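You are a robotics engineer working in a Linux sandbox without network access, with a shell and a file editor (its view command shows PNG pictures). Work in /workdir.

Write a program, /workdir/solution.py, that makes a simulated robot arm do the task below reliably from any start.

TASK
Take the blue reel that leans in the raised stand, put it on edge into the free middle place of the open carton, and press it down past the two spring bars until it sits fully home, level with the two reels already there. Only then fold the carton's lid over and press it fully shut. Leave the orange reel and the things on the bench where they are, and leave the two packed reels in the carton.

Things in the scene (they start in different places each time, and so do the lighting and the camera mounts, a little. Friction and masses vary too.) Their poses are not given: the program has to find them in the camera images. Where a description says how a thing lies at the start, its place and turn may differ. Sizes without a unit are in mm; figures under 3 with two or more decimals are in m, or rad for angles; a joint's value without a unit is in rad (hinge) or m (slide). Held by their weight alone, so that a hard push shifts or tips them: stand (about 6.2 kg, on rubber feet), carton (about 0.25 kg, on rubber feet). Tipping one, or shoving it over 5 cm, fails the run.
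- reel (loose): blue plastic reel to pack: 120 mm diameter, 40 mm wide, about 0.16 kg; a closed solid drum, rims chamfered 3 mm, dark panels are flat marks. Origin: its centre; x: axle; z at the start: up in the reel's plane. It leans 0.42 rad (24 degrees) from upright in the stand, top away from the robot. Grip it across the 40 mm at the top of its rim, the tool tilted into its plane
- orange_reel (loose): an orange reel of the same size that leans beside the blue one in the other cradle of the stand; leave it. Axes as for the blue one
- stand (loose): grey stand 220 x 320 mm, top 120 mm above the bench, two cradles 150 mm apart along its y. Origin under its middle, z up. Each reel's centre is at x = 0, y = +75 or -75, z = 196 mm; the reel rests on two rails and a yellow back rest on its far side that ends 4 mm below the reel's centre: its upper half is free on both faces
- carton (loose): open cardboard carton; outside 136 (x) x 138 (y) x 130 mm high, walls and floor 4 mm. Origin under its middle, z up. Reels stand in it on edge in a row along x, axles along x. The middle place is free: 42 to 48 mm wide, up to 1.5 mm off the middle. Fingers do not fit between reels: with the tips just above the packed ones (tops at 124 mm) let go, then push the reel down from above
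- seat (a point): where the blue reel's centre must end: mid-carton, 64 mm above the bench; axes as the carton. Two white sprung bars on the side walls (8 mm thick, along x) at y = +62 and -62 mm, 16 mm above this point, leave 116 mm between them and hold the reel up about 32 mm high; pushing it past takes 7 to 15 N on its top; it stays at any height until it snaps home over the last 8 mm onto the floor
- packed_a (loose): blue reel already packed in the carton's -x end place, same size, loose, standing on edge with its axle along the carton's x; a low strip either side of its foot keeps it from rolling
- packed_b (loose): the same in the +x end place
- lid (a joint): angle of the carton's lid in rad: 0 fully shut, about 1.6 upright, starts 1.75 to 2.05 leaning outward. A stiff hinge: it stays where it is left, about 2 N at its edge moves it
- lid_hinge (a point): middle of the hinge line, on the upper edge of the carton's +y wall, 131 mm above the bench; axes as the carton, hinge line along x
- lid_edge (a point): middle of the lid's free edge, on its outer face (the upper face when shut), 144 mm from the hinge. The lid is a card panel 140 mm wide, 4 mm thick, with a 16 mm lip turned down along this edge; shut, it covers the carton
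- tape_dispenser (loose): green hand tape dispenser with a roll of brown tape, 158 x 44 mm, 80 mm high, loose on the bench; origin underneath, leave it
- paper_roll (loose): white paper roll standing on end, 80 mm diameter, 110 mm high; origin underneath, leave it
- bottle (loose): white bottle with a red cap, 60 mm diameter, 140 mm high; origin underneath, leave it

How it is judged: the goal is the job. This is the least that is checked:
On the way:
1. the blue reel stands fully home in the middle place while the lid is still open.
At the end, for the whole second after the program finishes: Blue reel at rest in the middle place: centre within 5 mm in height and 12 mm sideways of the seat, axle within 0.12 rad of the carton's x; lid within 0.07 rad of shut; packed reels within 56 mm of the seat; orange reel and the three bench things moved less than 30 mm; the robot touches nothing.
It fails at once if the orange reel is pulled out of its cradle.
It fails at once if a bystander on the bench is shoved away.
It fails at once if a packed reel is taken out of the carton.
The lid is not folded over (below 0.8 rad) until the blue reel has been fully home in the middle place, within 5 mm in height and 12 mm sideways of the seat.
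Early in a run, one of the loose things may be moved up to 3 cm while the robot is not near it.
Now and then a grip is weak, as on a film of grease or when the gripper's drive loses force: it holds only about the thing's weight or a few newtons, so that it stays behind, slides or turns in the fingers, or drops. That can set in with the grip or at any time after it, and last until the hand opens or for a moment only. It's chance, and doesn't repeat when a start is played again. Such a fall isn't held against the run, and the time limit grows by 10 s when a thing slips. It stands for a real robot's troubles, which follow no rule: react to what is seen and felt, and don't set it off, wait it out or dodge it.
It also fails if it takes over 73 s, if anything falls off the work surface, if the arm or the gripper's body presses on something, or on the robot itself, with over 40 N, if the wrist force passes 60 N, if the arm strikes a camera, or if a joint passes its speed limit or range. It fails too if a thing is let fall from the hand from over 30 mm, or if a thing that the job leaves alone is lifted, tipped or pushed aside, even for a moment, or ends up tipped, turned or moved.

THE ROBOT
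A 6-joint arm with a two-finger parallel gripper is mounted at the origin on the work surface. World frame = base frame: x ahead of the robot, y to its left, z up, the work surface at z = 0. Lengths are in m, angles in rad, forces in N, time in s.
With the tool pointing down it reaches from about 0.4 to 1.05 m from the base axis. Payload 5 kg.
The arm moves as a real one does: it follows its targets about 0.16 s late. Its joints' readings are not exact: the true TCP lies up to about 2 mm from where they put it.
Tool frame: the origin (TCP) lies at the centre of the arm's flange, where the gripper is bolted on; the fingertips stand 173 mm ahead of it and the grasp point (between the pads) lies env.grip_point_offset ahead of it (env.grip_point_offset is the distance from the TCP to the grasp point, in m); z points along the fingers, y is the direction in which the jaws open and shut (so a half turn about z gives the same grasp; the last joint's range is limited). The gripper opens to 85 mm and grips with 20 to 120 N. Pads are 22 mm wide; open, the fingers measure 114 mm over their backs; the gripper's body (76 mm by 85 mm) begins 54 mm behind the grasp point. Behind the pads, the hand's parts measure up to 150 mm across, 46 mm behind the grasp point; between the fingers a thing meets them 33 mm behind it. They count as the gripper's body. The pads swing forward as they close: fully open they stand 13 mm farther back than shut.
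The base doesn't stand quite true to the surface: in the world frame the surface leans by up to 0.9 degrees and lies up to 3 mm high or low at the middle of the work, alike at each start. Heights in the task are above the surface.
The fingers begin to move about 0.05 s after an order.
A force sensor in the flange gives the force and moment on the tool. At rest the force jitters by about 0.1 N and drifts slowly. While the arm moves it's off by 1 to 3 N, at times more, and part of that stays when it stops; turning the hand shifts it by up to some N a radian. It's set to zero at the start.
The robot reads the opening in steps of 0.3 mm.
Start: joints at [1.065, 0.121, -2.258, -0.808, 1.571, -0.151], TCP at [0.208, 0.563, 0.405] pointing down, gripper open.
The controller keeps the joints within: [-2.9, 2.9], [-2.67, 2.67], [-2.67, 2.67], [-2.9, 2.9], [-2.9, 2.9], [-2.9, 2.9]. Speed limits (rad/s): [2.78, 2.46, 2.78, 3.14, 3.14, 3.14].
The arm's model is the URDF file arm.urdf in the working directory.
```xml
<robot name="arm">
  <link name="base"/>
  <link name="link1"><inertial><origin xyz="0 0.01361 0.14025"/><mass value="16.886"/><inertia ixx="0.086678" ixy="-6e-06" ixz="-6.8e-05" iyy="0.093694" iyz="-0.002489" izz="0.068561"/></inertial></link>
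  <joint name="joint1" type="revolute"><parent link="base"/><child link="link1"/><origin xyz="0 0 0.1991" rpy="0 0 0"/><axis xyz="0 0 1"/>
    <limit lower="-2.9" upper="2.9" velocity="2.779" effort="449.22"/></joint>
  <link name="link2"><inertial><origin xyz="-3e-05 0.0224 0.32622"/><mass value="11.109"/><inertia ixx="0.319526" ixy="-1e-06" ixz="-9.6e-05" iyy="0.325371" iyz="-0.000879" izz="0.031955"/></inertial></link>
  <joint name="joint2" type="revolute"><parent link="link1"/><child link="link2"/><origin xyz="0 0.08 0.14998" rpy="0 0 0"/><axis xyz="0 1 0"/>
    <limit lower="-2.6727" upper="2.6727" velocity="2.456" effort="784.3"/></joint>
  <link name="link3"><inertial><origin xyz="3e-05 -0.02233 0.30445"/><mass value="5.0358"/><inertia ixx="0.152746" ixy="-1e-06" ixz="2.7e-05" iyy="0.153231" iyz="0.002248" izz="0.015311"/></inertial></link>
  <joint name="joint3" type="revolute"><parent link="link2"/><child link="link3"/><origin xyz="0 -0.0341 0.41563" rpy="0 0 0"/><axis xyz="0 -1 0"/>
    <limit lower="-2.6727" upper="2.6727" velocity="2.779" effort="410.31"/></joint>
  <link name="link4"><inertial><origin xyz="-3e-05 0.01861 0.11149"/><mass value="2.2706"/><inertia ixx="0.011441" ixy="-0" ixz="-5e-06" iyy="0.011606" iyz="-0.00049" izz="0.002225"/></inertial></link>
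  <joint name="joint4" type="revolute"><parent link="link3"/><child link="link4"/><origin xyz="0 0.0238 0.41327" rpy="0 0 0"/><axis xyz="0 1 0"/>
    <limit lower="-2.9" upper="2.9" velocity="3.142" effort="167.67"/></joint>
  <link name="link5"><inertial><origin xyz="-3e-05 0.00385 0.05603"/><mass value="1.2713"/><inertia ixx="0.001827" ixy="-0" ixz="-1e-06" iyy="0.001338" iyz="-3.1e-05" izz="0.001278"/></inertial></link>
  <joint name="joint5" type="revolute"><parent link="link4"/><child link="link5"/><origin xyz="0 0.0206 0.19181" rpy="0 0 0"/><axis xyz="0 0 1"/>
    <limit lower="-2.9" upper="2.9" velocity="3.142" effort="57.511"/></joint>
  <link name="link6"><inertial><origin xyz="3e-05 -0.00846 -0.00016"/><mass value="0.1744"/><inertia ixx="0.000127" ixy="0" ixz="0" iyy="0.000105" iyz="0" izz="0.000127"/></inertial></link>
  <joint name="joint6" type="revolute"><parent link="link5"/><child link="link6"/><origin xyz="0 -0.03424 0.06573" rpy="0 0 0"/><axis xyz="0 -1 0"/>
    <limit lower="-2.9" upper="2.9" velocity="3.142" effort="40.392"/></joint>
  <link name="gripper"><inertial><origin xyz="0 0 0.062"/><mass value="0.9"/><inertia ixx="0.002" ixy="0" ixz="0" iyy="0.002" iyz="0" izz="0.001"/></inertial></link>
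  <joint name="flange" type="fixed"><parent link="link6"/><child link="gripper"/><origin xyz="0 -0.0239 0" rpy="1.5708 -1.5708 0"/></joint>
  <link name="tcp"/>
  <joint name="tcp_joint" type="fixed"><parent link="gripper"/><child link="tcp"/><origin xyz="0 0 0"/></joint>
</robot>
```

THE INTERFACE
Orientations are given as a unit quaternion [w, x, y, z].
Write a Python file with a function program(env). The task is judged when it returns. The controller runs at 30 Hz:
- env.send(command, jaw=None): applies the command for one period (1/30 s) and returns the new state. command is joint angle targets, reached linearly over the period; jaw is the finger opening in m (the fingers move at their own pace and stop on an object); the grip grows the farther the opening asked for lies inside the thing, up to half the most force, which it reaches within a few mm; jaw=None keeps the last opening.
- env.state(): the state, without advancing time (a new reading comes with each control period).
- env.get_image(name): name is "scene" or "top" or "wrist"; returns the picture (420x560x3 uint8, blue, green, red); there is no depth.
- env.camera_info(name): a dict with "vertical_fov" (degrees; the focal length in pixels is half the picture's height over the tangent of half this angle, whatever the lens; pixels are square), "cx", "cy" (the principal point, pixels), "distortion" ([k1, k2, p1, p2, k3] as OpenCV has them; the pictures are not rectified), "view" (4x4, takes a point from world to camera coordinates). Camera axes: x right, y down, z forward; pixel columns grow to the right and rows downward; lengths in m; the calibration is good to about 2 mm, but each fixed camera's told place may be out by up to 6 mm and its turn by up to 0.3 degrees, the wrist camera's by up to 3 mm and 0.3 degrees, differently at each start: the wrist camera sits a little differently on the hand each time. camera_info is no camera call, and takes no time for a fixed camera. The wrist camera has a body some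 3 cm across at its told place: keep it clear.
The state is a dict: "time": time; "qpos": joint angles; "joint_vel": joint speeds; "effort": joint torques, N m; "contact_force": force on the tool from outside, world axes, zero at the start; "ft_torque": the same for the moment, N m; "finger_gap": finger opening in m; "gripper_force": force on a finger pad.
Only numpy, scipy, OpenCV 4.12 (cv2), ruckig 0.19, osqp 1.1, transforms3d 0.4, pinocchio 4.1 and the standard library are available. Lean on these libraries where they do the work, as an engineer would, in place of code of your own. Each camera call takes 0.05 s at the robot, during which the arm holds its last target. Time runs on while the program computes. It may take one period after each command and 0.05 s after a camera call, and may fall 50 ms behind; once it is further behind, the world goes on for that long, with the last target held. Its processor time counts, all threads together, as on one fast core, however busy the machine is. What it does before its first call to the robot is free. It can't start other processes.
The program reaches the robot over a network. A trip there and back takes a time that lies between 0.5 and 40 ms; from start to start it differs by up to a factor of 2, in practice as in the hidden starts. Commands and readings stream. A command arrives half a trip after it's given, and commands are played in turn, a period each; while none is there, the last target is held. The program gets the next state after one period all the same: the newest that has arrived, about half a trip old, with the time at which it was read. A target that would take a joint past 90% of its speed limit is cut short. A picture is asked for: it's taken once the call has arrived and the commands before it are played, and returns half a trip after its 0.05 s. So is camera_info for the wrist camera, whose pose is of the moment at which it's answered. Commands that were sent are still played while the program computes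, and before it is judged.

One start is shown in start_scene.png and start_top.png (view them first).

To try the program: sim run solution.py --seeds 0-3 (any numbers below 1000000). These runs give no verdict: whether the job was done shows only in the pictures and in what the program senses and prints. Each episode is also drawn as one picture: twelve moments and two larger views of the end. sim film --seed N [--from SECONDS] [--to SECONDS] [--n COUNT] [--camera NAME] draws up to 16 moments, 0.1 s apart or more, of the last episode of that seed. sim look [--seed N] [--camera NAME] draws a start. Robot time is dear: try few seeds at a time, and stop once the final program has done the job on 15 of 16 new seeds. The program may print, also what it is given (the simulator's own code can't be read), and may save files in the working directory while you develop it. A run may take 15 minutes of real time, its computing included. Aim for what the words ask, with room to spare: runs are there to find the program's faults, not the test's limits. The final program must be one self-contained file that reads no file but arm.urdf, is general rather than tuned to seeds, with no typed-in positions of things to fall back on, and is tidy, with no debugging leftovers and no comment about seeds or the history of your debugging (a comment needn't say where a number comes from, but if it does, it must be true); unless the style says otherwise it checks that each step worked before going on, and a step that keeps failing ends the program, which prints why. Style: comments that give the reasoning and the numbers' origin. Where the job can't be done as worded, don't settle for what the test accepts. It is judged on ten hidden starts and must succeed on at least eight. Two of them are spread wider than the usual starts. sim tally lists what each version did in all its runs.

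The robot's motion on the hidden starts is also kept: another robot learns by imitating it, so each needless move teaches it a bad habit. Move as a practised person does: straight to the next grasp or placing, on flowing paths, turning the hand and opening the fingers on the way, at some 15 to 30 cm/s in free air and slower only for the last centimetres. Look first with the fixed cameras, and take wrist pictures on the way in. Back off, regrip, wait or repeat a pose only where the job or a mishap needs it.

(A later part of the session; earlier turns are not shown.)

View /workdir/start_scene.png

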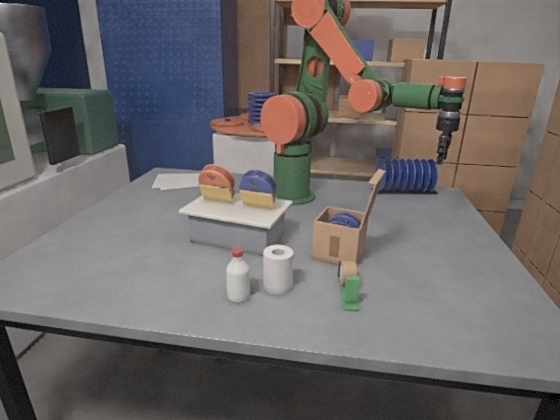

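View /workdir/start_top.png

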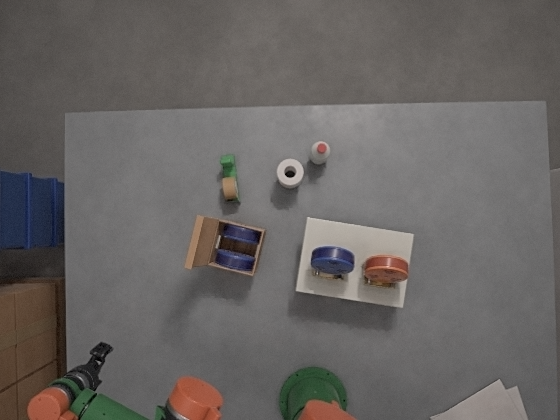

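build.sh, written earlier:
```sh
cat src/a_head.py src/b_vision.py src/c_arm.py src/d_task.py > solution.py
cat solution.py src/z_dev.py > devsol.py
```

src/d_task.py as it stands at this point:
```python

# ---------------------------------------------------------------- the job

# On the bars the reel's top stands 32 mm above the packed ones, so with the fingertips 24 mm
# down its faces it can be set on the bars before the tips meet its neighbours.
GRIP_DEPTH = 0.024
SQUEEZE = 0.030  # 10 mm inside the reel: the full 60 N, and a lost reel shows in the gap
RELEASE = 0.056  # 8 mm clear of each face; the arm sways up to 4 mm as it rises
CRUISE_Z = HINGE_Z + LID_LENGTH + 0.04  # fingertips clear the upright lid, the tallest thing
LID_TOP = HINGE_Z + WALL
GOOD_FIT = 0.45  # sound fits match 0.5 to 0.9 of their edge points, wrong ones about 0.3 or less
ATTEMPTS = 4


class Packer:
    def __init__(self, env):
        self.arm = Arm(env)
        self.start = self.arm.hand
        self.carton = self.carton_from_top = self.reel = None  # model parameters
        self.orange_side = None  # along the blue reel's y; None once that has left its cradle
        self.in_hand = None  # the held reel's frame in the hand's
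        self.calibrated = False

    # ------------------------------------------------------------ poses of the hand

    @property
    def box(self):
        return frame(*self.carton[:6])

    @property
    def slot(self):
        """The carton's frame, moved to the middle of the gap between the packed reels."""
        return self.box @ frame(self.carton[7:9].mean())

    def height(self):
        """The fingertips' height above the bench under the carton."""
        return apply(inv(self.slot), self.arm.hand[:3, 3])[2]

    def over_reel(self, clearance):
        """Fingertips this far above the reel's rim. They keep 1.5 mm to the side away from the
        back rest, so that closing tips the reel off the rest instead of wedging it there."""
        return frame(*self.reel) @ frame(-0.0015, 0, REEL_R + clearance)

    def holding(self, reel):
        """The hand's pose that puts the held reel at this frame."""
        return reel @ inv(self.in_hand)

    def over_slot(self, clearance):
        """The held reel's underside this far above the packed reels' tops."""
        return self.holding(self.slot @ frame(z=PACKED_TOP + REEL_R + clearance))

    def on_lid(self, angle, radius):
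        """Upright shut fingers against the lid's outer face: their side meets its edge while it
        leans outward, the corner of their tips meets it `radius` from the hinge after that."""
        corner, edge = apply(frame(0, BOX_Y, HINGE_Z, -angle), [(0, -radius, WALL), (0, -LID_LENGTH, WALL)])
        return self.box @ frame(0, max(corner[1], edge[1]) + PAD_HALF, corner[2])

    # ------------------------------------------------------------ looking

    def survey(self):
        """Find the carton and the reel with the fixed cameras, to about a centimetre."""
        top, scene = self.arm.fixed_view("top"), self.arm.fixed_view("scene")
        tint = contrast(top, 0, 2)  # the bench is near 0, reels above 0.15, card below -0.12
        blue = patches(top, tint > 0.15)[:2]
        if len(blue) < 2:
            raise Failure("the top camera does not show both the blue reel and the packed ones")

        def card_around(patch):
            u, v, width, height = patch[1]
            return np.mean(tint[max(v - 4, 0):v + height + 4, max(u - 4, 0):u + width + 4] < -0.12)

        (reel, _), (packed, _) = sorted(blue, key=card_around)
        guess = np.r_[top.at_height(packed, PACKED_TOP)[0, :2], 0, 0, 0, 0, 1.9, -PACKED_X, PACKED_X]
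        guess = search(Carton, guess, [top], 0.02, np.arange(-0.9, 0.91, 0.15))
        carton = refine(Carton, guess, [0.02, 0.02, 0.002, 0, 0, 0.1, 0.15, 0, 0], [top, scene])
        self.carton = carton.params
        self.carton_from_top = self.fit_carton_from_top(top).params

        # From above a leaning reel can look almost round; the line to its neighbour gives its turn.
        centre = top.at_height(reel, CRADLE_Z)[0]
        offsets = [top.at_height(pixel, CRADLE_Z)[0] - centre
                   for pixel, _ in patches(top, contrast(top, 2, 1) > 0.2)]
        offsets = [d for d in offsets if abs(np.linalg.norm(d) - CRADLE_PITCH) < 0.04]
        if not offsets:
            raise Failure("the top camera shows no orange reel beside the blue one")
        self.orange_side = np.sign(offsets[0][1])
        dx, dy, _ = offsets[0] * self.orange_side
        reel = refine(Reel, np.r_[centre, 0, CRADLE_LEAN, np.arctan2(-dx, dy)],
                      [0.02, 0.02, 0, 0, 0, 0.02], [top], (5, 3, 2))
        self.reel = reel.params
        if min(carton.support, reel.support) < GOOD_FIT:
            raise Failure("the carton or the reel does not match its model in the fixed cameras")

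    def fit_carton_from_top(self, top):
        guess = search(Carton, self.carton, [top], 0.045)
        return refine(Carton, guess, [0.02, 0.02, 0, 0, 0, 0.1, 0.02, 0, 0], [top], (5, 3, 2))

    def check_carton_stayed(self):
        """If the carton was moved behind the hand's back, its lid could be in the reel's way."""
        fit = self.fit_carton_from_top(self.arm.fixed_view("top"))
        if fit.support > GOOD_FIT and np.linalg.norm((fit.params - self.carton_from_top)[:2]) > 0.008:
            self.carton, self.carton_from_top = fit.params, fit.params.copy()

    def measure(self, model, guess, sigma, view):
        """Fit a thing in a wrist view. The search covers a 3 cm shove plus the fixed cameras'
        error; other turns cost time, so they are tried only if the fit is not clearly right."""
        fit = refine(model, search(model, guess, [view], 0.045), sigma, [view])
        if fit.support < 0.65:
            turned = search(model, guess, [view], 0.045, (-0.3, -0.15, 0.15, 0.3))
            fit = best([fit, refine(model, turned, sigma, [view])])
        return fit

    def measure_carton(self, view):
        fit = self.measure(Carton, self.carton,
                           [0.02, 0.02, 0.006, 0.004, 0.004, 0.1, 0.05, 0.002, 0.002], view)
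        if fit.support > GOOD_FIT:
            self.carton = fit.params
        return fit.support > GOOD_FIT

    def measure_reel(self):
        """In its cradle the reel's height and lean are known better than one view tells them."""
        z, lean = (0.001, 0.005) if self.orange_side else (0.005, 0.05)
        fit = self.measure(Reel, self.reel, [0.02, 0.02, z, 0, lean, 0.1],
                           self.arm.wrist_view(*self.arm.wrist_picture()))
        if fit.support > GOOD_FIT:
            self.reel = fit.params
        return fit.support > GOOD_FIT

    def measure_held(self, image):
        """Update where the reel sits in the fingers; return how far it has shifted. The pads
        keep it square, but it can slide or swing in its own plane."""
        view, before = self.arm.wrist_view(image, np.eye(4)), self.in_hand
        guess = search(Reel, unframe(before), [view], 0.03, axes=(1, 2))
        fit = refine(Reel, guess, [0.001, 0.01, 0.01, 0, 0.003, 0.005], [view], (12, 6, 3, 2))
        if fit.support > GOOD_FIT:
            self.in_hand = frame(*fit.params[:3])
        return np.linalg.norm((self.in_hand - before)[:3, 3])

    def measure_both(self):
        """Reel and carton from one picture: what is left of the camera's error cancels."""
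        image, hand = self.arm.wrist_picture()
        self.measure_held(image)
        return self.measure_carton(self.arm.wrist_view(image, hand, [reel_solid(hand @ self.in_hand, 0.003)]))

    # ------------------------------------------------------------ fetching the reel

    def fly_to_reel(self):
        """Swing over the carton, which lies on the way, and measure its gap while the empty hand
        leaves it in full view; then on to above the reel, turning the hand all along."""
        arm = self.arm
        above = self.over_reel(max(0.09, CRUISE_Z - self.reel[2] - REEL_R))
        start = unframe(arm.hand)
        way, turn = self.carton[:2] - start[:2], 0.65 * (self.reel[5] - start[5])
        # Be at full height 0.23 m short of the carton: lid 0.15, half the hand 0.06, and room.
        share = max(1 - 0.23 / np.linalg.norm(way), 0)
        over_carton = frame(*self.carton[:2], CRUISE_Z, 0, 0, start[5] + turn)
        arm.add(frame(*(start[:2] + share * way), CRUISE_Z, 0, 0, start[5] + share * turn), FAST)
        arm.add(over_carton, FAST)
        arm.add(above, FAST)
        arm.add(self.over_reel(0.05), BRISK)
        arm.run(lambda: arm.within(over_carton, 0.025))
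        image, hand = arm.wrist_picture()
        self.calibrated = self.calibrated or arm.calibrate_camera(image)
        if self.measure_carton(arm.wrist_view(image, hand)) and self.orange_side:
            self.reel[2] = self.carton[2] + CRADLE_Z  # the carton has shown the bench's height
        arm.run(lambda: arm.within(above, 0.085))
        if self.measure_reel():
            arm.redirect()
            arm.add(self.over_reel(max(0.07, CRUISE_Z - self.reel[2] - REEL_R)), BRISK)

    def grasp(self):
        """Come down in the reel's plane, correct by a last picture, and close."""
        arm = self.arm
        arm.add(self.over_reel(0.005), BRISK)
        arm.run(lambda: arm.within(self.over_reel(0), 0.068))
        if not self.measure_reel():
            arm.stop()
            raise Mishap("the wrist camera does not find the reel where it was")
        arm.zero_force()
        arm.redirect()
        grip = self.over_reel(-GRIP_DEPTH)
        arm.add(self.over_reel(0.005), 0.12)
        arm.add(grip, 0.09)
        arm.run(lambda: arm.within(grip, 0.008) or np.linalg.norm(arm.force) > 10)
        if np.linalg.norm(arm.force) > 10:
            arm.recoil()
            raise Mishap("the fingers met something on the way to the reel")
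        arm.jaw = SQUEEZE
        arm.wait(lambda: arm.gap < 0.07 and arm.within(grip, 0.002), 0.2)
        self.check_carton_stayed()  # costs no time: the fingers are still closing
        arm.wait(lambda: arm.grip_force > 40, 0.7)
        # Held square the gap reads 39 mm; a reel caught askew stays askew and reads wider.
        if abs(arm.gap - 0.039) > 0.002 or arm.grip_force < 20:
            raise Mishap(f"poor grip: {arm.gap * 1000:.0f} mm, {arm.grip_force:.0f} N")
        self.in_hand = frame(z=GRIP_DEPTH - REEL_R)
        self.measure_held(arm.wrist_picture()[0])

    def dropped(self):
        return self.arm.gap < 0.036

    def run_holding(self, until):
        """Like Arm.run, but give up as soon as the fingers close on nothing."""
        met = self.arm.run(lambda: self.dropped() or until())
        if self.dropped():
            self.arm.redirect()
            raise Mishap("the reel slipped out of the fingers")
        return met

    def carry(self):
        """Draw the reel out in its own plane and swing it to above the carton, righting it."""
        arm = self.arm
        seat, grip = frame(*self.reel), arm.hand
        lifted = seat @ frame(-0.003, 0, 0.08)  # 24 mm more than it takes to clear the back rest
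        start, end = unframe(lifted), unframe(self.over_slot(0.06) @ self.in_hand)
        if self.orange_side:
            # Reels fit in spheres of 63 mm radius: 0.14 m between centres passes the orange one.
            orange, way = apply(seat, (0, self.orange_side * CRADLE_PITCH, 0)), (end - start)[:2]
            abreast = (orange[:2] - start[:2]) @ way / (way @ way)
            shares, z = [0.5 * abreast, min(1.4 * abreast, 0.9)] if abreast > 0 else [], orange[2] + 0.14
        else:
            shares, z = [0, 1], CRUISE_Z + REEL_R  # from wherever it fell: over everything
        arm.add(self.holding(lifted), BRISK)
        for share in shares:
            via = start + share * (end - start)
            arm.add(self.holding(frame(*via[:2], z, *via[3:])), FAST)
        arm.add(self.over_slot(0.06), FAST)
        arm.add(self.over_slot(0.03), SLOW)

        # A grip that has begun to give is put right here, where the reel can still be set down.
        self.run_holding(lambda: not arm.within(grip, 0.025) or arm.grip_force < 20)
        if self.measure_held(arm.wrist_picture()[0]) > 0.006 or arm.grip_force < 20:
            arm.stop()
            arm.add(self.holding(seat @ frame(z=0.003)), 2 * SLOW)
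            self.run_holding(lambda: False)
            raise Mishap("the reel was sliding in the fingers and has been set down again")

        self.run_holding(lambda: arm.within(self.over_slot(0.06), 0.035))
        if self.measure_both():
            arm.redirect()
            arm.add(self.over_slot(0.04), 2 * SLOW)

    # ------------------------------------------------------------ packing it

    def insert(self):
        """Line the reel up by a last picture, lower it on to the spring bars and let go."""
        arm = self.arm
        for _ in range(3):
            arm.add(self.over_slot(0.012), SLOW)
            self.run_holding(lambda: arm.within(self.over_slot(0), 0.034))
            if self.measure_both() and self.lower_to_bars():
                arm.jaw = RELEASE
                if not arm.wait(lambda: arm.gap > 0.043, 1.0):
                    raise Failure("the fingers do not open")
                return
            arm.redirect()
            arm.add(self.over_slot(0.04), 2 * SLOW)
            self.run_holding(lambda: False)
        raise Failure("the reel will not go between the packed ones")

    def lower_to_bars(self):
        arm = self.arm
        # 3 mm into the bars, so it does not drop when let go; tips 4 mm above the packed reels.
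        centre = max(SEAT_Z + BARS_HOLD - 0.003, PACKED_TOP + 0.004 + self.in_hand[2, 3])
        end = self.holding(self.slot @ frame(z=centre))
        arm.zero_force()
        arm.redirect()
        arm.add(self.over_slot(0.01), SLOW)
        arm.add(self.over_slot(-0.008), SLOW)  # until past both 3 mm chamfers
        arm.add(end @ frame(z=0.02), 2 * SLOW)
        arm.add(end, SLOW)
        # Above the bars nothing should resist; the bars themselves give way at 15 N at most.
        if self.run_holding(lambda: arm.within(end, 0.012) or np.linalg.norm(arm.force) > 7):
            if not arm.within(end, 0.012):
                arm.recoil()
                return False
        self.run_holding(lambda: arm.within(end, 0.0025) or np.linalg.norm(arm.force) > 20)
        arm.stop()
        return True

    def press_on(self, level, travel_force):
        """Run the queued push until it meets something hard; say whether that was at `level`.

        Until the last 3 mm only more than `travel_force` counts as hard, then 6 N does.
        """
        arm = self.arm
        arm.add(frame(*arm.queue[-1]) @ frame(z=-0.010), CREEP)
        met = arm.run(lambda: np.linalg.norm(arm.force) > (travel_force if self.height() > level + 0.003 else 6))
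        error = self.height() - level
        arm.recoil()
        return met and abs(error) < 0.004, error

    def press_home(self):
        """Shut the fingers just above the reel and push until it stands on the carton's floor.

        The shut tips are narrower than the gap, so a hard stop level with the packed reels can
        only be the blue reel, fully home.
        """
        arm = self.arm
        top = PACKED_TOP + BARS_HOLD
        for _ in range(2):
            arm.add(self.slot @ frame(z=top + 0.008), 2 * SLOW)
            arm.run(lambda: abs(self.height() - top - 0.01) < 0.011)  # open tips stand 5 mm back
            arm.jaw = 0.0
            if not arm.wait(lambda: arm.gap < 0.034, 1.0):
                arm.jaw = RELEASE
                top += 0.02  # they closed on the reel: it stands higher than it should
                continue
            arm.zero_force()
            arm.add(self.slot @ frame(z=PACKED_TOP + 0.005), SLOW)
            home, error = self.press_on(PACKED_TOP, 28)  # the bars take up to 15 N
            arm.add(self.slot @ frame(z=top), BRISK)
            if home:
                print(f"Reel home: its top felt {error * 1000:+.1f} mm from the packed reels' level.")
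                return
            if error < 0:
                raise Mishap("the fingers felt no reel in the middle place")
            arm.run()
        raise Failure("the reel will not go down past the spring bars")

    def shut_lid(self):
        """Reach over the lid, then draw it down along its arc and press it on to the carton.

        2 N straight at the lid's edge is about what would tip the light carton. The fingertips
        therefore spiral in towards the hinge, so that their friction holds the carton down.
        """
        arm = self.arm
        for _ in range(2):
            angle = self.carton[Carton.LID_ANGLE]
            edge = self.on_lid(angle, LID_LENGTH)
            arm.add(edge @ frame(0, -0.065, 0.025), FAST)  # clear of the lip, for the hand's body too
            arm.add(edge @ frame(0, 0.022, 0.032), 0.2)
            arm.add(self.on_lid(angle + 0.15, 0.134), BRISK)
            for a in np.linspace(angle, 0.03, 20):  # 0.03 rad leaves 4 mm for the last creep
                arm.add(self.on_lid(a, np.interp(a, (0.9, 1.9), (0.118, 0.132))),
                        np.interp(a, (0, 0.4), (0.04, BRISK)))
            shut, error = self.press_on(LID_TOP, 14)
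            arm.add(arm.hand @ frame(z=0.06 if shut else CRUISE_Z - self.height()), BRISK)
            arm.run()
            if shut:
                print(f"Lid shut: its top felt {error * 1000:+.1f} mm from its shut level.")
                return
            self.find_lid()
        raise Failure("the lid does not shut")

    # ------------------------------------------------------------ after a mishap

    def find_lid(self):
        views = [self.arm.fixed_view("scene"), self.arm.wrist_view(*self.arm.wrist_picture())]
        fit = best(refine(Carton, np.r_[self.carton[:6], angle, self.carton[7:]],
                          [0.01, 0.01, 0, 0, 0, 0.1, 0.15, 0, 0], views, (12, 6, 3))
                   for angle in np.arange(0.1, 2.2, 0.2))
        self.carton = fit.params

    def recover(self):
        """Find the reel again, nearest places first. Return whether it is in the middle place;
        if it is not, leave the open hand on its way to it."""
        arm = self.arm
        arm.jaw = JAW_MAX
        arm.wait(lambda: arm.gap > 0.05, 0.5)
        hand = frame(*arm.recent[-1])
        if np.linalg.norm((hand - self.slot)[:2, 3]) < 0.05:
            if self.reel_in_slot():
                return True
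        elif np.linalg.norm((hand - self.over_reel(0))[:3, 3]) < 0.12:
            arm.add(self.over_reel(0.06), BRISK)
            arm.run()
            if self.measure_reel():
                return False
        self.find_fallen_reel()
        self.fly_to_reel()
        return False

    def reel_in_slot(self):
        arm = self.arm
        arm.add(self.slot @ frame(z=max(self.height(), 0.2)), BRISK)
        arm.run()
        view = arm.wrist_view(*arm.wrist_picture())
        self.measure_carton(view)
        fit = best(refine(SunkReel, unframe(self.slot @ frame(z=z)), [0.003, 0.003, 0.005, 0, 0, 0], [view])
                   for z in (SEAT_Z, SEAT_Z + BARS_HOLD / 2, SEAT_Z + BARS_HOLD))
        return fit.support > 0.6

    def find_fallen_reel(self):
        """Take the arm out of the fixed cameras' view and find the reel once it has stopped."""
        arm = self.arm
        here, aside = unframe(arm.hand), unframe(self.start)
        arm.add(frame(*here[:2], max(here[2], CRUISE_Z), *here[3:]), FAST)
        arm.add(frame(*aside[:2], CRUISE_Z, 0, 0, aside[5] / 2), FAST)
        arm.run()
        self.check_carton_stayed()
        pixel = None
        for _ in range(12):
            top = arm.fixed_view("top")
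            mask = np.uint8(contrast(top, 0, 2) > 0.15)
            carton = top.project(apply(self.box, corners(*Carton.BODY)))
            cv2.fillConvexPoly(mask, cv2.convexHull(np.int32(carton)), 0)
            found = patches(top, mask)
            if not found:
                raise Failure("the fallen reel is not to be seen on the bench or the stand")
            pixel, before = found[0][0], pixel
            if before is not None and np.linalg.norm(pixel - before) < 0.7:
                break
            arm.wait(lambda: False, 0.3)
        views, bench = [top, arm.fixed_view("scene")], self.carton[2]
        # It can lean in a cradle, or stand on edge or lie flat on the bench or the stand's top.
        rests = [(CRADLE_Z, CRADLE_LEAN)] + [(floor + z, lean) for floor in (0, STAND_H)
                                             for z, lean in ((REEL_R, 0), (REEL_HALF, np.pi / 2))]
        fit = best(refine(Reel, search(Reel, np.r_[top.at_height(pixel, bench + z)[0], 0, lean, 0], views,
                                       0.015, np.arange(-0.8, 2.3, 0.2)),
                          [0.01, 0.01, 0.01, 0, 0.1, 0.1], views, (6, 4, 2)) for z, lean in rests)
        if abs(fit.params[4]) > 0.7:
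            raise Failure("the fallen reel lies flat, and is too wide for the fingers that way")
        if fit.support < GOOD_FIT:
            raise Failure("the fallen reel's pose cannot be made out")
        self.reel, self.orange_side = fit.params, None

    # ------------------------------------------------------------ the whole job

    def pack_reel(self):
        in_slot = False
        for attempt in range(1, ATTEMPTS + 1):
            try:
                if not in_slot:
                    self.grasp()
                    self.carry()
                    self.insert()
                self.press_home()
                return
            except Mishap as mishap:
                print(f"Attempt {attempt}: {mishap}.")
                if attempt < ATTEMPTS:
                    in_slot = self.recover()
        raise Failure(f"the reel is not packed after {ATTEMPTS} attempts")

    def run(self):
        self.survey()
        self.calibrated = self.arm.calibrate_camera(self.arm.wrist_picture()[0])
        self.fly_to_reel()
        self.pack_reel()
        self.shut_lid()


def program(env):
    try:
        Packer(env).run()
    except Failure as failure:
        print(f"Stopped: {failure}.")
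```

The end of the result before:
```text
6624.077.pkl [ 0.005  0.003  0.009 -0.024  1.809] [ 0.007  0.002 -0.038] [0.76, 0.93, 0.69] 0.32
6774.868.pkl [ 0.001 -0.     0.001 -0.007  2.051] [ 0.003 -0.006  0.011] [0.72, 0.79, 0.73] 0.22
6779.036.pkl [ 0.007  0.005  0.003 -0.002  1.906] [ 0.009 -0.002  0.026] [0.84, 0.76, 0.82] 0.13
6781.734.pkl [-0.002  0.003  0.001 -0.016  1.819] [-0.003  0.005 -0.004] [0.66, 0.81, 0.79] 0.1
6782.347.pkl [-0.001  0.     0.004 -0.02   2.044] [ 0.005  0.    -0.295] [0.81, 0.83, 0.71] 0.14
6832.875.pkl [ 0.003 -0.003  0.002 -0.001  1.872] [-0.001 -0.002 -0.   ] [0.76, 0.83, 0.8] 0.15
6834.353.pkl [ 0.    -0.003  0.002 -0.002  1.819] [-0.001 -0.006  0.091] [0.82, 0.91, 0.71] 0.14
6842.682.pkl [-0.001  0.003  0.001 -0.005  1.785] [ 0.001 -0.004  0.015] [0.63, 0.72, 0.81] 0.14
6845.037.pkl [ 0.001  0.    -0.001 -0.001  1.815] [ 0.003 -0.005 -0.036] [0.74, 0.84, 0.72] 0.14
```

```bash
cd /workdir; sed -i 's/if min(carton.support, reel.support) < GOOD_FIT:/if min(carton.support, reel.support) < 0.3:  # lenient: the wrist camera measures both again/' src/d_task.py; sh build.sh; sim run devsol.py --seeds 4; sim run devsol.py --seeds 9-13
```

```text
seed 4: ran (22.8 s, 0.41 s of it while the program computed)
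  peaks (forces smoothed over 0.04 s; joint_speed as a share of its limit): {'wrist_N': 20.2, 'joint_speed': 0.27}
  printed:
      0.20 Carton [ 0.5622  0.2753  0.0012  0.      0.      0.2768  2.0444 -0.0425  0.0425] 0.81
      0.20 Carton [ 0.562   0.2746  0.0012  0.      0.      0.2726  2.0488 -0.0425  0.0425] 0.83
      0.20 Reel [ 0.5725 -0.2538  0.196   0.      0.42   -0.428 ] 0.71
      0.25 OpenPads [0.0011 0.0006 0.0029] 1.0
      2.27 Carton [ 0.5618  0.277  -0.0042 -0.0002  0.0015  0.2993  2.0526 -0.0429  0.042 ] 0.83
      4.14 Reel [ 0.5763 -0.2563  0.1924  0.      0.4222 -0.4241] 0.77
      4.67 Reel [ 0.5763 -0.2536  0.1925  0.      0.4221 -0.4139] 0.57
      4.67 Reel [ 0.5771 -0.2518  0.1922  0.      0.4207 -0.3967] 0.61
      5.67 Carton [ 0.5624  0.2758 -0.0042 -0.0002  0.0015  0.2751  2.0643 -0.0429  0.042 ] 0.91
      5.86 Reel [ 0.0002 -0.0021 -0.0333  0.     -0.0001 -0.001 ] 0.52
      6.45 Reel [ 0.0003 -0.0025 -0.0336  0.     -0.0002 -0.0018] 0.51
      8.82 Reel [-0.0004 -0.0035 -0.0318  0.      0.0006 -0.0015] 0.6
      8.82 Carton [ 0.5631  0.2761 -0.0026 -0.0015  0.0019  0.2957  2.0526 -0.0427  0.042 ] 0.93
      9.44 Reel [-0.0003 -0.0035 -0.0318  0.     -0.     -0.0018] 0.67
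      9.44 Carton [ 0.5635  0.275  -0.0024 -0.0045  0.0019  0.2977  2.0526 -0.043   0.042 ] 0.82
    Reel home: its top felt -0.6 mm from the packed reels' level.
      15.96 Carton [ 0.5634  0.2744 -0.0024 -0.0045  0.0019  0.2976 -0.1712 -0.043   0.042 ] 0.63
      16.02 Carton [ 0.5654  0.2778 -0.0024 -0.0045  0.0019  0.3107  0.0183 -0.043   0.042 ] 0.48
      16.02 Carton [ 0.5587  0.272  -0.0024 -0.0045  0.0019  0.2983  0.3243 -0.043   0.042 ] 0.48
      16.02 Carton [ 0.5607  0.2703 -0.0024 -0.0045  0.0019  0.3048  0.4468 -0.043   0.042 ] 0.5
      16.07 Carton [ 0.5643  0.2712 -0.0024 -0.0045  0.0019  0.3027  1.0576 -0.043   0.042 ] 0.59
      16.07 Carton [ 0.5646  0.271  -0.0024 -0.0045  0.0019  0.298   1.2113 -0.043   0.042 ] 0.7
      16.07 Carton [ 0.5645  0.2712 -0.0024 -0.0045  0.0019  0.2983  1.3671 -0.043   0.042 ] 0.69
      16.12 Carton [ 0.5646  0.2711 -0.0024 -0.0045  0.0019  0.2961  1.6424 -0.043   0.042 ] 0.68
      16.12 Carton [ 0.5646  0.2711 -0.0024 -0.0045  0.0019  0.2952  2.0195 -0.043   0.042 ] 0.8
      16.12 Carton [ 0.5646  0.271  -0.0024 -0.0045  0.0019  0.2948  2.0235 -0.043   0.042 ] 0.82
      16.18 Carton [ 0.5646  0.271  -0.0024 -0.0045  0.0019  0.2953  2.0262 -0.043   0.042 ] 0.79
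    Lid shut: its top felt -1.1 mm from its shut level.
    end carton shift [ 0.0009  0.     -0.0096  0.0005] 0.8 max|q6| 1.8395882294845796
    data/r_1799217239.736.pkl
seed 4 drawn, picture: /workdir/pics/film_16_4.png
1 run
seed 9: ran (21.32 s, 0.23 s of it while the program computed)
  peaks (forces smoothed over 0.04 s; joint_speed as a share of its limit): {'wrist_N': 23.85, 'joint_speed': 0.29}
  printed:
      0.23 Carton [ 0.5161  0.2125  0.0015  0.      0.      0.3004  1.9499 -0.0425  0.0425] 0.75
      0.23 Carton [ 0.5162  0.2129  0.0015  0.      0.      0.2999  1.9514 -0.0425  0.0425] 0.85
      0.23 Reel [ 0.4784 -0.1586  0.196   0.      0.42    0.0046] 0.71
      0.29 OpenPads [0.0006 0.0017 0.0003] 0.97
      2.36 Carton [ 0.5077  0.2005 -0.0023 -0.0005  0.0005  0.2851  2.0163 -0.042   0.042 ] 0.81
      3.56 Reel [ 0.4689 -0.1641  0.1936  0.      0.42    0.0052] 0.61
      3.56 Reel [ 0.4675 -0.1376  0.1938  0.      0.4206  0.0579] 0.32
      4.12 Reel [ 0.469  -0.1596  0.1937  0.      0.4213  0.0055] 0.74
      5.09 Carton [ 0.5162  0.2118 -0.0023 -0.0005  0.0005  0.2978  1.9943 -0.042   0.042 ] 0.87
      5.29 Reel [ 0.0003 -0.0004 -0.0337  0.     -0.0007 -0.0008] 0.64
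      5.89 Reel [ 0.0002 -0.0009 -0.0332  0.     -0.0013 -0.0004] 0.75
      7.66 Reel [-0.0002 -0.001  -0.0327  0.      0.0011  0.0009] 0.76
      7.66 Carton [ 0.5068  0.2043 -0.0039 -0.0009  0.001   0.2952  2.0163 -0.042   0.042 ] 0.81
      8.32 Reel [ 0.0001 -0.0015 -0.0327  0.     -0.0012  0.0004] 0.63
      8.32 Carton [ 0.5066  0.2041 -0.0026  0.0022  0.0009  0.2927  2.0163 -0.042   0.042 ] 0.81
    Reel home: its top felt +0.3 mm from the packed reels' level.
      14.75 Carton [ 0.5072  0.2018 -0.0026  0.0022  0.0009  0.2911 -0.223  -0.042   0.042 ] 0.74
      14.75 Carton [ 0.509   0.2055 -0.0026  0.0022  0.0009  0.2955  0.0146 -0.042   0.042 ] 0.55
      14.75 Carton [ 0.513   0.2002 -0.0026  0.0022  0.0009  0.295   0.4155 -0.042   0.042 ] 0.46
      14.81 Carton [ 0.5086  0.1989 -0.0026  0.0022  0.0009  0.2922  0.5776 -0.042   0.042 ] 0.6
      14.81 Carton [ 0.5082  0.1988 -0.0026  0.0022  0.0009  0.2926  0.9815 -0.042   0.042 ] 0.62
      14.81 Carton [ 0.5081  0.1988 -0.0026  0.0022  0.0009  0.2934  1.2365 -0.042   0.042 ] 0.73
      14.81 Carton [ 0.5081  0.1988 -0.0026  0.0022  0.0009  0.2934  1.3967 -0.042   0.042 ] 0.7
      14.87 Carton [ 0.5081  0.1988 -0.0026  0.0022  0.0009  0.2929  1.6536 -0.042   0.042 ] 0.74
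      14.87 Carton [ 0.5081  0.1988 -0.0026  0.0022  0.0009  0.2928  2.0307 -0.042   0.042 ] 0.85
      14.87 Carton [ 0.5081  0.1988 -0.0026  0.0022  0.0009  0.293   2.033  -0.042   0.042 ] 0.86
      14.87 Carton [ 0.5081  0.1988 -0.0026  0.0022  0.0009  0.2929  2.0397 -0.042   0.042 ] 0.85
    Lid shut: its top felt +0.1 mm from its shut level.
    end carton shift [ 0.0004 -0.0009 -0.0038  0.0033] 0.74 max|q6| 1.7846184489415697
    data/r_1799217311.833.pkl
seed 10: ran (23.39 s, 0.35 s of it while the program computed)
  peaks (forces smoothed over 0.04 s; joint_speed as a share of its limit): {'wrist_N': 20.03, 'joint_speed': 0.3}
  printed:
      0.23 Carton [ 0.5446  0.3071 -0.0025  0.      0.      0.1945  2.0105 -0.0425  0.0425] 0.73
      0.23 Carton [ 0.545   0.3016 -0.0025  0.      0.      0.1919  2.0204 -0.0425  0.0425] 0.83
      0.23 Reel [ 0.4482 -0.3316  0.196   0.      0.42   -0.4359] 0.79
      0.28 OpenPads [-0.0008 -0.0013  0.0018] 0.94
      2.26 Carton [ 0.5408  0.3035 -0.003  -0.0001  0.0004  0.2055  2.0422 -0.0415  0.0416] 0.87
      4.48 Reel [ 0.4481 -0.3294  0.1938  0.      0.4219 -0.4263] 0.81
      5.01 Reel [ 0.4477 -0.3295  0.1939  0.      0.4216 -0.4299] 0.7
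      5.97 Carton [ 0.5452  0.3006 -0.003  -0.0001  0.0004  0.1928  2.0433 -0.0415  0.0416] 0.89
      6.16 Reel [ 0.0007  0.0002 -0.034   0.     -0.0004 -0.0003] 0.64
      6.75 Reel [ 0.0007 -0.0001 -0.0339  0.     -0.0003 -0.0003] 0.76
      9.51 Reel [ 0.0004 -0.0003 -0.0323  0.     -0.001   0.0008] 0.73
      9.51 Carton [ 0.5419  0.3008 -0.0028 -0.0011  0.0009  0.1997  2.0422 -0.0413  0.0416] 0.91
      10.14 Reel [ 0.0004 -0.0004 -0.0323  0.     -0.0011  0.0012] 0.8
      10.14 Carton [ 0.5422  0.3015 -0.0036 -0.0056  0.0011  0.2016  2.0422 -0.0415  0.0416] 0.86
    Reel home: its top felt +0.3 mm from the packed reels' level.
      16.65 Carton [ 0.5413  0.3077 -0.0036 -0.0056  0.0011  0.199  -0.2017 -0.0415  0.0416] 0.69
      16.65 Carton [ 0.5458  0.3091 -0.0036 -0.0056  0.0011  0.2069  0.2463 -0.0415  0.0416] 0.53
      16.65 Carton [ 0.5471  0.3077 -0.0036 -0.0056  0.0011  0.2025  0.3    -0.0415  0.0416] 0.51
      16.65 Carton [ 0.5416  0.3033 -0.0036 -0.0056  0.0011  0.2065  0.5013 -0.0415  0.0416] 0.35
      16.71 Carton [ 0.5418  0.3034 -0.0036 -0.0056  0.0011  0.207   0.9906 -0.0415  0.0416] 0.53
      16.71 Carton [ 0.5419  0.3034 -0.0036 -0.0056  0.0011  0.2055  1.0706 -0.0415  0.0416] 0.53
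      16.71 Carton [ 0.5419  0.3035 -0.0036 -0.0056  0.0011  0.2057  1.12   -0.0415  0.0416] 0.54
      16.71 Carton [ 0.542   0.3034 -0.0036 -0.0056  0.0011  0.2038  1.5716 -0.0415  0.0416] 0.6
      16.77 Carton [ 0.542   0.3035 -0.0036 -0.0056  0.0011  0.2031  2.0638 -0.0415  0.0416] 0.7
      16.77 Carton [ 0.542   0.3035 -0.0036 -0.0056  0.0011  0.2032  2.0707 -0.0415  0.0416] 0.7
      16.77 Carton [ 0.5419  0.3035 -0.0036 -0.0056  0.0011  0.2035  2.0721 -0.0415  0.0416] 0.67
    Lid shut: its top felt -0.2 mm from its shut level.
    end carton shift [ 0.     -0.0008 -0.0078  0.003 ] 0.84 max|q6| 1.9906425530441372
    data/r_1799217310.429.pkl
seed 11: ran (21.33 s, 0.36 s of it while the program computed)
  peaks (forces smoothed over 0.04 s; joint_speed as a share of its limit): {'wrist_N': 21.01, 'joint_speed': 0.32}
  printed:
      0.20 Carton [ 0.5071  0.3201 -0.0016  0.      0.     -0.2059  1.8377 -0.0425  0.0425] 0.81
      0.20 Carton [ 0.507   0.3234 -0.0016  0.      0.     -0.2104  1.8328 -0.0425  0.0425] 0.87
      0.20 Reel [ 0.4088 -0.1579  0.196   0.      0.42   -0.3222] 0.86
      0.26 OpenPads [-0.0016  0.0015  0.0016] 0.97
      2.06 Carton [ 0.5133  0.3225 -0.0102 -0.0006 -0.0005 -0.215   1.8666 -0.0438  0.0426] 0.61
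      2.12 Carton [ 0.5144  0.3222 -0.007   0.0003  0.0002 -0.2362  1.8467 -0.0441  0.0426] 0.57
      3.75 Reel [ 0.4108 -0.1579  0.1861  0.      0.4219 -0.3122] 0.72
      4.31 Reel [ 0.4111 -0.1552  0.1862  0.      0.4222 -0.3314] 0.71
      5.28 Carton [ 0.5058  0.3217 -0.0102 -0.0006 -0.0005 -0.2111  1.8667 -0.0438  0.0426] 0.89
      5.47 Reel [ 0.0008 -0.0005 -0.0276  0.      0.0002  0.0009] 0.66
      6.06 Reel [ 0.0008 -0.0003 -0.0276  0.      0.0004  0.    ] 0.67
      8.22 Reel [ 0.0009 -0.0002 -0.0276  0.      0.0002  0.0002] 0.57
      8.22 Carton [ 0.5126  0.3291 -0.0075 -0.0013 -0.     -0.215   1.8666 -0.0418  0.0426] 0.83
      8.89 Reel [ 0.0008 -0.0005 -0.0272  0.     -0.0001  0.0008] 0.63
      8.89 Carton [ 0.5124  0.3243 -0.004  -0.0027 -0.     -0.215   1.8666 -0.0419  0.0426] 0.84
    Reel home: its top felt +0.5 mm from the packed reels' level.
      15.21 Carton [ 0.5115  0.322  -0.004  -0.0027 -0.     -0.2144 -0.1315 -0.0419  0.0426] 0.58
      15.21 Carton [ 0.5156  0.3237 -0.004  -0.0027 -0.     -0.2045  0.1063 -0.0419  0.0426] 0.39
      15.26 Carton [ 0.5121  0.3156 -0.004  -0.0027 -0.     -0.2057  0.4581 -0.0419  0.0426] 0.43
      15.26 Carton [ 0.5104  0.3185 -0.004  -0.0027 -0.     -0.2085  0.7704 -0.0419  0.0426] 0.56
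      15.26 Carton [ 0.5105  0.3184 -0.004  -0.0027 -0.     -0.2083  0.8229 -0.0419  0.0426] 0.59
      15.31 Carton [ 0.5107  0.3184 -0.004  -0.0027 -0.     -0.2101  1.2555 -0.0419  0.0426] 0.71
      15.31 Carton [ 0.5107  0.3184 -0.004  -0.0027 -0.     -0.2101  1.2557 -0.0419  0.0426] 0.71
      15.31 Carton [ 0.5108  0.3183 -0.004  -0.0027 -0.     -0.2127  1.7988 -0.0419  0.0426] 0.81
      15.37 Carton [ 0.5108  0.3183 -0.004  -0.0027 -0.     -0.2133  1.7995 -0.0419  0.0426] 0.81
      15.37 Carton [ 0.5108  0.3183 -0.004  -0.0027 -0.     -0.213   1.7994 -0.0419  0.0426] 0.81
      15.42 Carton [ 0.5107  0.3184 -0.004  -0.0027 -0.     -0.2097  2.2235 -0.0419  0.0426] 0.69
    Lid shut: its top felt +0.3 mm from its shut level.
    end carton shift [ 0.0007 -0.0012 -0.0103  0.0011] 0.74 max|q6| 2.355011231692084
    data/r_1799217314.295.pkl
seed 12: ran (22.42 s, 0.49 s of it while the program computed)
  peaks (forces smoothed over 0.04 s; joint_speed as a share of its limit): {'wrist_N': 27.96, 'joint_speed': 0.29}
  printed:
      0.22 Carton [ 0.447   0.2598 -0.0021  0.      0.     -0.0507  2.0261 -0.0425  0.0425] 0.71
      0.22 Carton [ 0.4467  0.2609 -0.0021  0.      0.     -0.0464  2.0349 -0.0425  0.0425] 0.82
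      0.22 Reel [ 0.5185 -0.2364  0.196   0.      0.42   -0.3556] 0.74
      0.28 OpenPads [ 0.0019  0.0004 -0.0012] 0.94
      2.16 Carton [ 0.4421  0.2565 -0.0051 -0.0001  0.0002 -0.0409  1.9953 -0.0428  0.0423] 0.82
      3.92 Reel [ 0.5166 -0.2409  0.1916  0.      0.4226 -0.3284] 0.76
      4.44 Reel [ 0.5164 -0.2401  0.1923  0.      0.4255 -0.3265] 0.8
      5.37 Carton [ 0.4465  0.2566 -0.0051 -0.0001  0.0002 -0.0563  1.9768 -0.0428  0.0423] 0.76
      5.56 Reel [ 0.0006 -0.0001 -0.0332  0.     -0.0007 -0.    ] 0.81
      6.15 Reel [ 0.0006 -0.0002 -0.0328  0.     -0.0009 -0.0005] 0.84
      8.41 Reel [ 0.0005 -0.0002 -0.0325  0.     -0.0005  0.0002] 0.74
      8.41 Carton [ 0.4435  0.2543 -0.0051 -0.0012  0.0005 -0.0469  2.0023 -0.0426  0.0423] 0.82
      9.03 Reel [ 0.0005 -0.001  -0.0321  0.     -0.0009 -0.0003] 0.71
      9.03 Carton [ 0.4437  0.2544 -0.0029 -0.0051  0.0005 -0.0456  2.0023 -0.0428  0.0423] 0.85
    Reel home: its top felt +0.1 mm from the packed reels' level.
      15.45 Carton [ 0.4436  0.2492 -0.0029 -0.0051  0.0005 -0.0421 -0.2721 -0.0428  0.0423] 0.69
      15.45 Carton [ 0.4475  0.2541 -0.0029 -0.0051  0.0005 -0.0449  0.0763 -0.0428  0.0423] 0.45
      15.50 Carton [ 0.4502  0.2476 -0.0029 -0.0051  0.0005 -0.0353  0.5639 -0.0428  0.0423] 0.38
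      15.50 Carton [ 0.4436  0.2479 -0.0029 -0.0051  0.0005 -0.0419  0.6128 -0.0428  0.0423] 0.35
      15.50 Carton [ 0.4434  0.2478 -0.0029 -0.0051  0.0005 -0.0417  0.8751 -0.0428  0.0423] 0.41
      15.55 Carton [ 0.4436  0.2478 -0.0029 -0.0051  0.0005 -0.0446  1.4703 -0.0428  0.0423] 0.56
      15.55 Carton [ 0.4436  0.2478 -0.0029 -0.0051  0.0005 -0.0449  1.4781 -0.0428  0.0423] 0.55
      15.60 Carton [ 0.4436  0.2478 -0.0029 -0.0051  0.0005 -0.0453  1.4823 -0.0428  0.0423] 0.57
      15.60 Carton [ 0.4437  0.2478 -0.0029 -0.0051  0.0005 -0.0471  1.9985 -0.0428  0.0423] 0.62
      15.60 Carton [ 0.4436  0.2478 -0.0029 -0.0051  0.0005 -0.0457  2.0751 -0.0428  0.0423] 0.71
      15.66 Carton [ 0.4436  0.2478 -0.0029 -0.0051  0.0005 -0.0457  2.0768 -0.0428  0.0423] 0.72
    Lid shut: its top felt -0.3 mm from its shut level.
    end carton shift [-0.0001 -0.0013 -0.0013  0.0004] 0.68 max|q6| 2.2232687569185035
    data/r_1799217305.778.pkl
seed 13: ran (21.39 s, 0.33 s of it while the program computed)
  peaks (forces smoothed over 0.04 s; joint_speed as a share of its limit): {'wrist_N': 23.15, 'joint_speed': 0.19}
  printed:
      0.12 Carton [ 0.5872  0.1814 -0.      0.      0.      0.1832  1.9753 -0.0425  0.0425] 0.75
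      0.17 Carton [ 0.5866  0.1829 -0.      0.      0.      0.1798  1.9753 -0.0425  0.0425] 0.88
      0.17 Reel [ 0.5176 -0.183   0.196   0.      0.42    0.0968] 0.86
      0.23 OpenPads [ 0.0007  0.0021 -0.0003] 0.94
      2.52 Carton [ 0.5812  0.1765 -0.001   0.0006 -0.0002  0.1961  2.0321 -0.0426  0.0433] 0.86
      3.65 Reel [ 0.5122 -0.1844  0.1948  0.      0.4201  0.0579] 0.82
      4.17 Reel [ 0.5123 -0.184   0.1947  0.      0.4182  0.0529] 0.64
      4.17 Reel [ 0.5129 -0.2162  0.1949  0.      0.4201 -0.0193] 0.35
      5.14 Carton [ 0.5872  0.1817 -0.001   0.0006 -0.0002  0.1828  2.0127 -0.0426  0.0433] 0.86
      5.34 Reel [ 0.0001 -0.     -0.035   0.      0.0014  0.0003] 0.78
      5.94 Reel [ 0.0001 -0.0001 -0.0351  0.      0.0012 -0.0007] 0.81
      7.54 Reel [ 0.0002 -0.0002 -0.0344  0.      0.0005  0.0014] 0.79
      7.54 Carton [ 0.5817  0.1761 -0.0024 -0.0002  0.0002  0.1907  2.0321 -0.0427  0.0433] 0.86
      8.18 Reel [ 0.0001 -0.0004 -0.0342  0.      0.0004  0.0012] 0.72
      8.18 Carton [ 0.5818  0.1763 -0.0025  0.0016  0.0002  0.1928  2.0321 -0.0428  0.0433] 0.76
    Reel home: its top felt +0.3 mm from the packed reels' level.
      14.63 Carton [ 0.5806  0.1808 -0.0025  0.0016  0.0002  0.1901 -0.2269 -0.0428  0.0433] 0.7
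      14.63 Carton [ 0.5846  0.1837 -0.0025  0.0016  0.0002  0.2075  0.1906 -0.0428  0.0433] 0.44
      14.70 Carton [ 0.5854  0.1797 -0.0025  0.0016  0.0002  0.1917  0.3519 -0.0428  0.0433] 0.43
      14.70 Carton [ 0.5811  0.1779 -0.0025  0.0016  0.0002  0.191   0.6591 -0.0428  0.0433] 0.48
      14.77 Carton [ 0.5813  0.178  -0.0025  0.0016  0.0002  0.1888  0.8195 -0.0428  0.0433] 0.52
      14.77 Carton [ 0.5812  0.1778 -0.0025  0.0016  0.0002  0.1915  1.1772 -0.0428  0.0433] 0.62
      14.77 Carton [ 0.5812  0.1779 -0.0025  0.0016  0.0002  0.1912  1.4126 -0.0428  0.0433] 0.62
      14.84 Carton [ 0.5812  0.1779 -0.0025  0.0016  0.0002  0.1906  1.6243 -0.0428  0.0433] 0.65
      14.84 Carton [ 0.5811  0.178  -0.0025  0.0016  0.0002  0.1913  2.0333 -0.0428  0.0433] 0.79
      14.91 Carton [ 0.5811  0.178  -0.0025  0.0016  0.0002  0.1915  2.0404 -0.0428  0.0433] 0.77
      14.91 Carton [ 0.5812  0.1779 -0.0025  0.0016  0.0002  0.1918  2.0433 -0.0428  0.0433] 0.79
    Lid shut: its top felt +0.1 mm from its shut level.
    end carton shift [ 0.0012 -0.0025  0.0013  0.0094] 0.8 max|q6| 1.7967049838023987
    data/r_1799217362.583.pkl
seed 9 drawn, picture: /workdir/pics/film_21_9.png
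seed 10 drawn, picture: /workdir/pics/film_21_10.png
seed 11 drawn, picture: /workdir/pics/film_21_11.png
seed 12 drawn, picture: /workdir/pics/film_21_12.png
seed 13 drawn, picture: /workdir/pics/film_21_13.png
5 run
```

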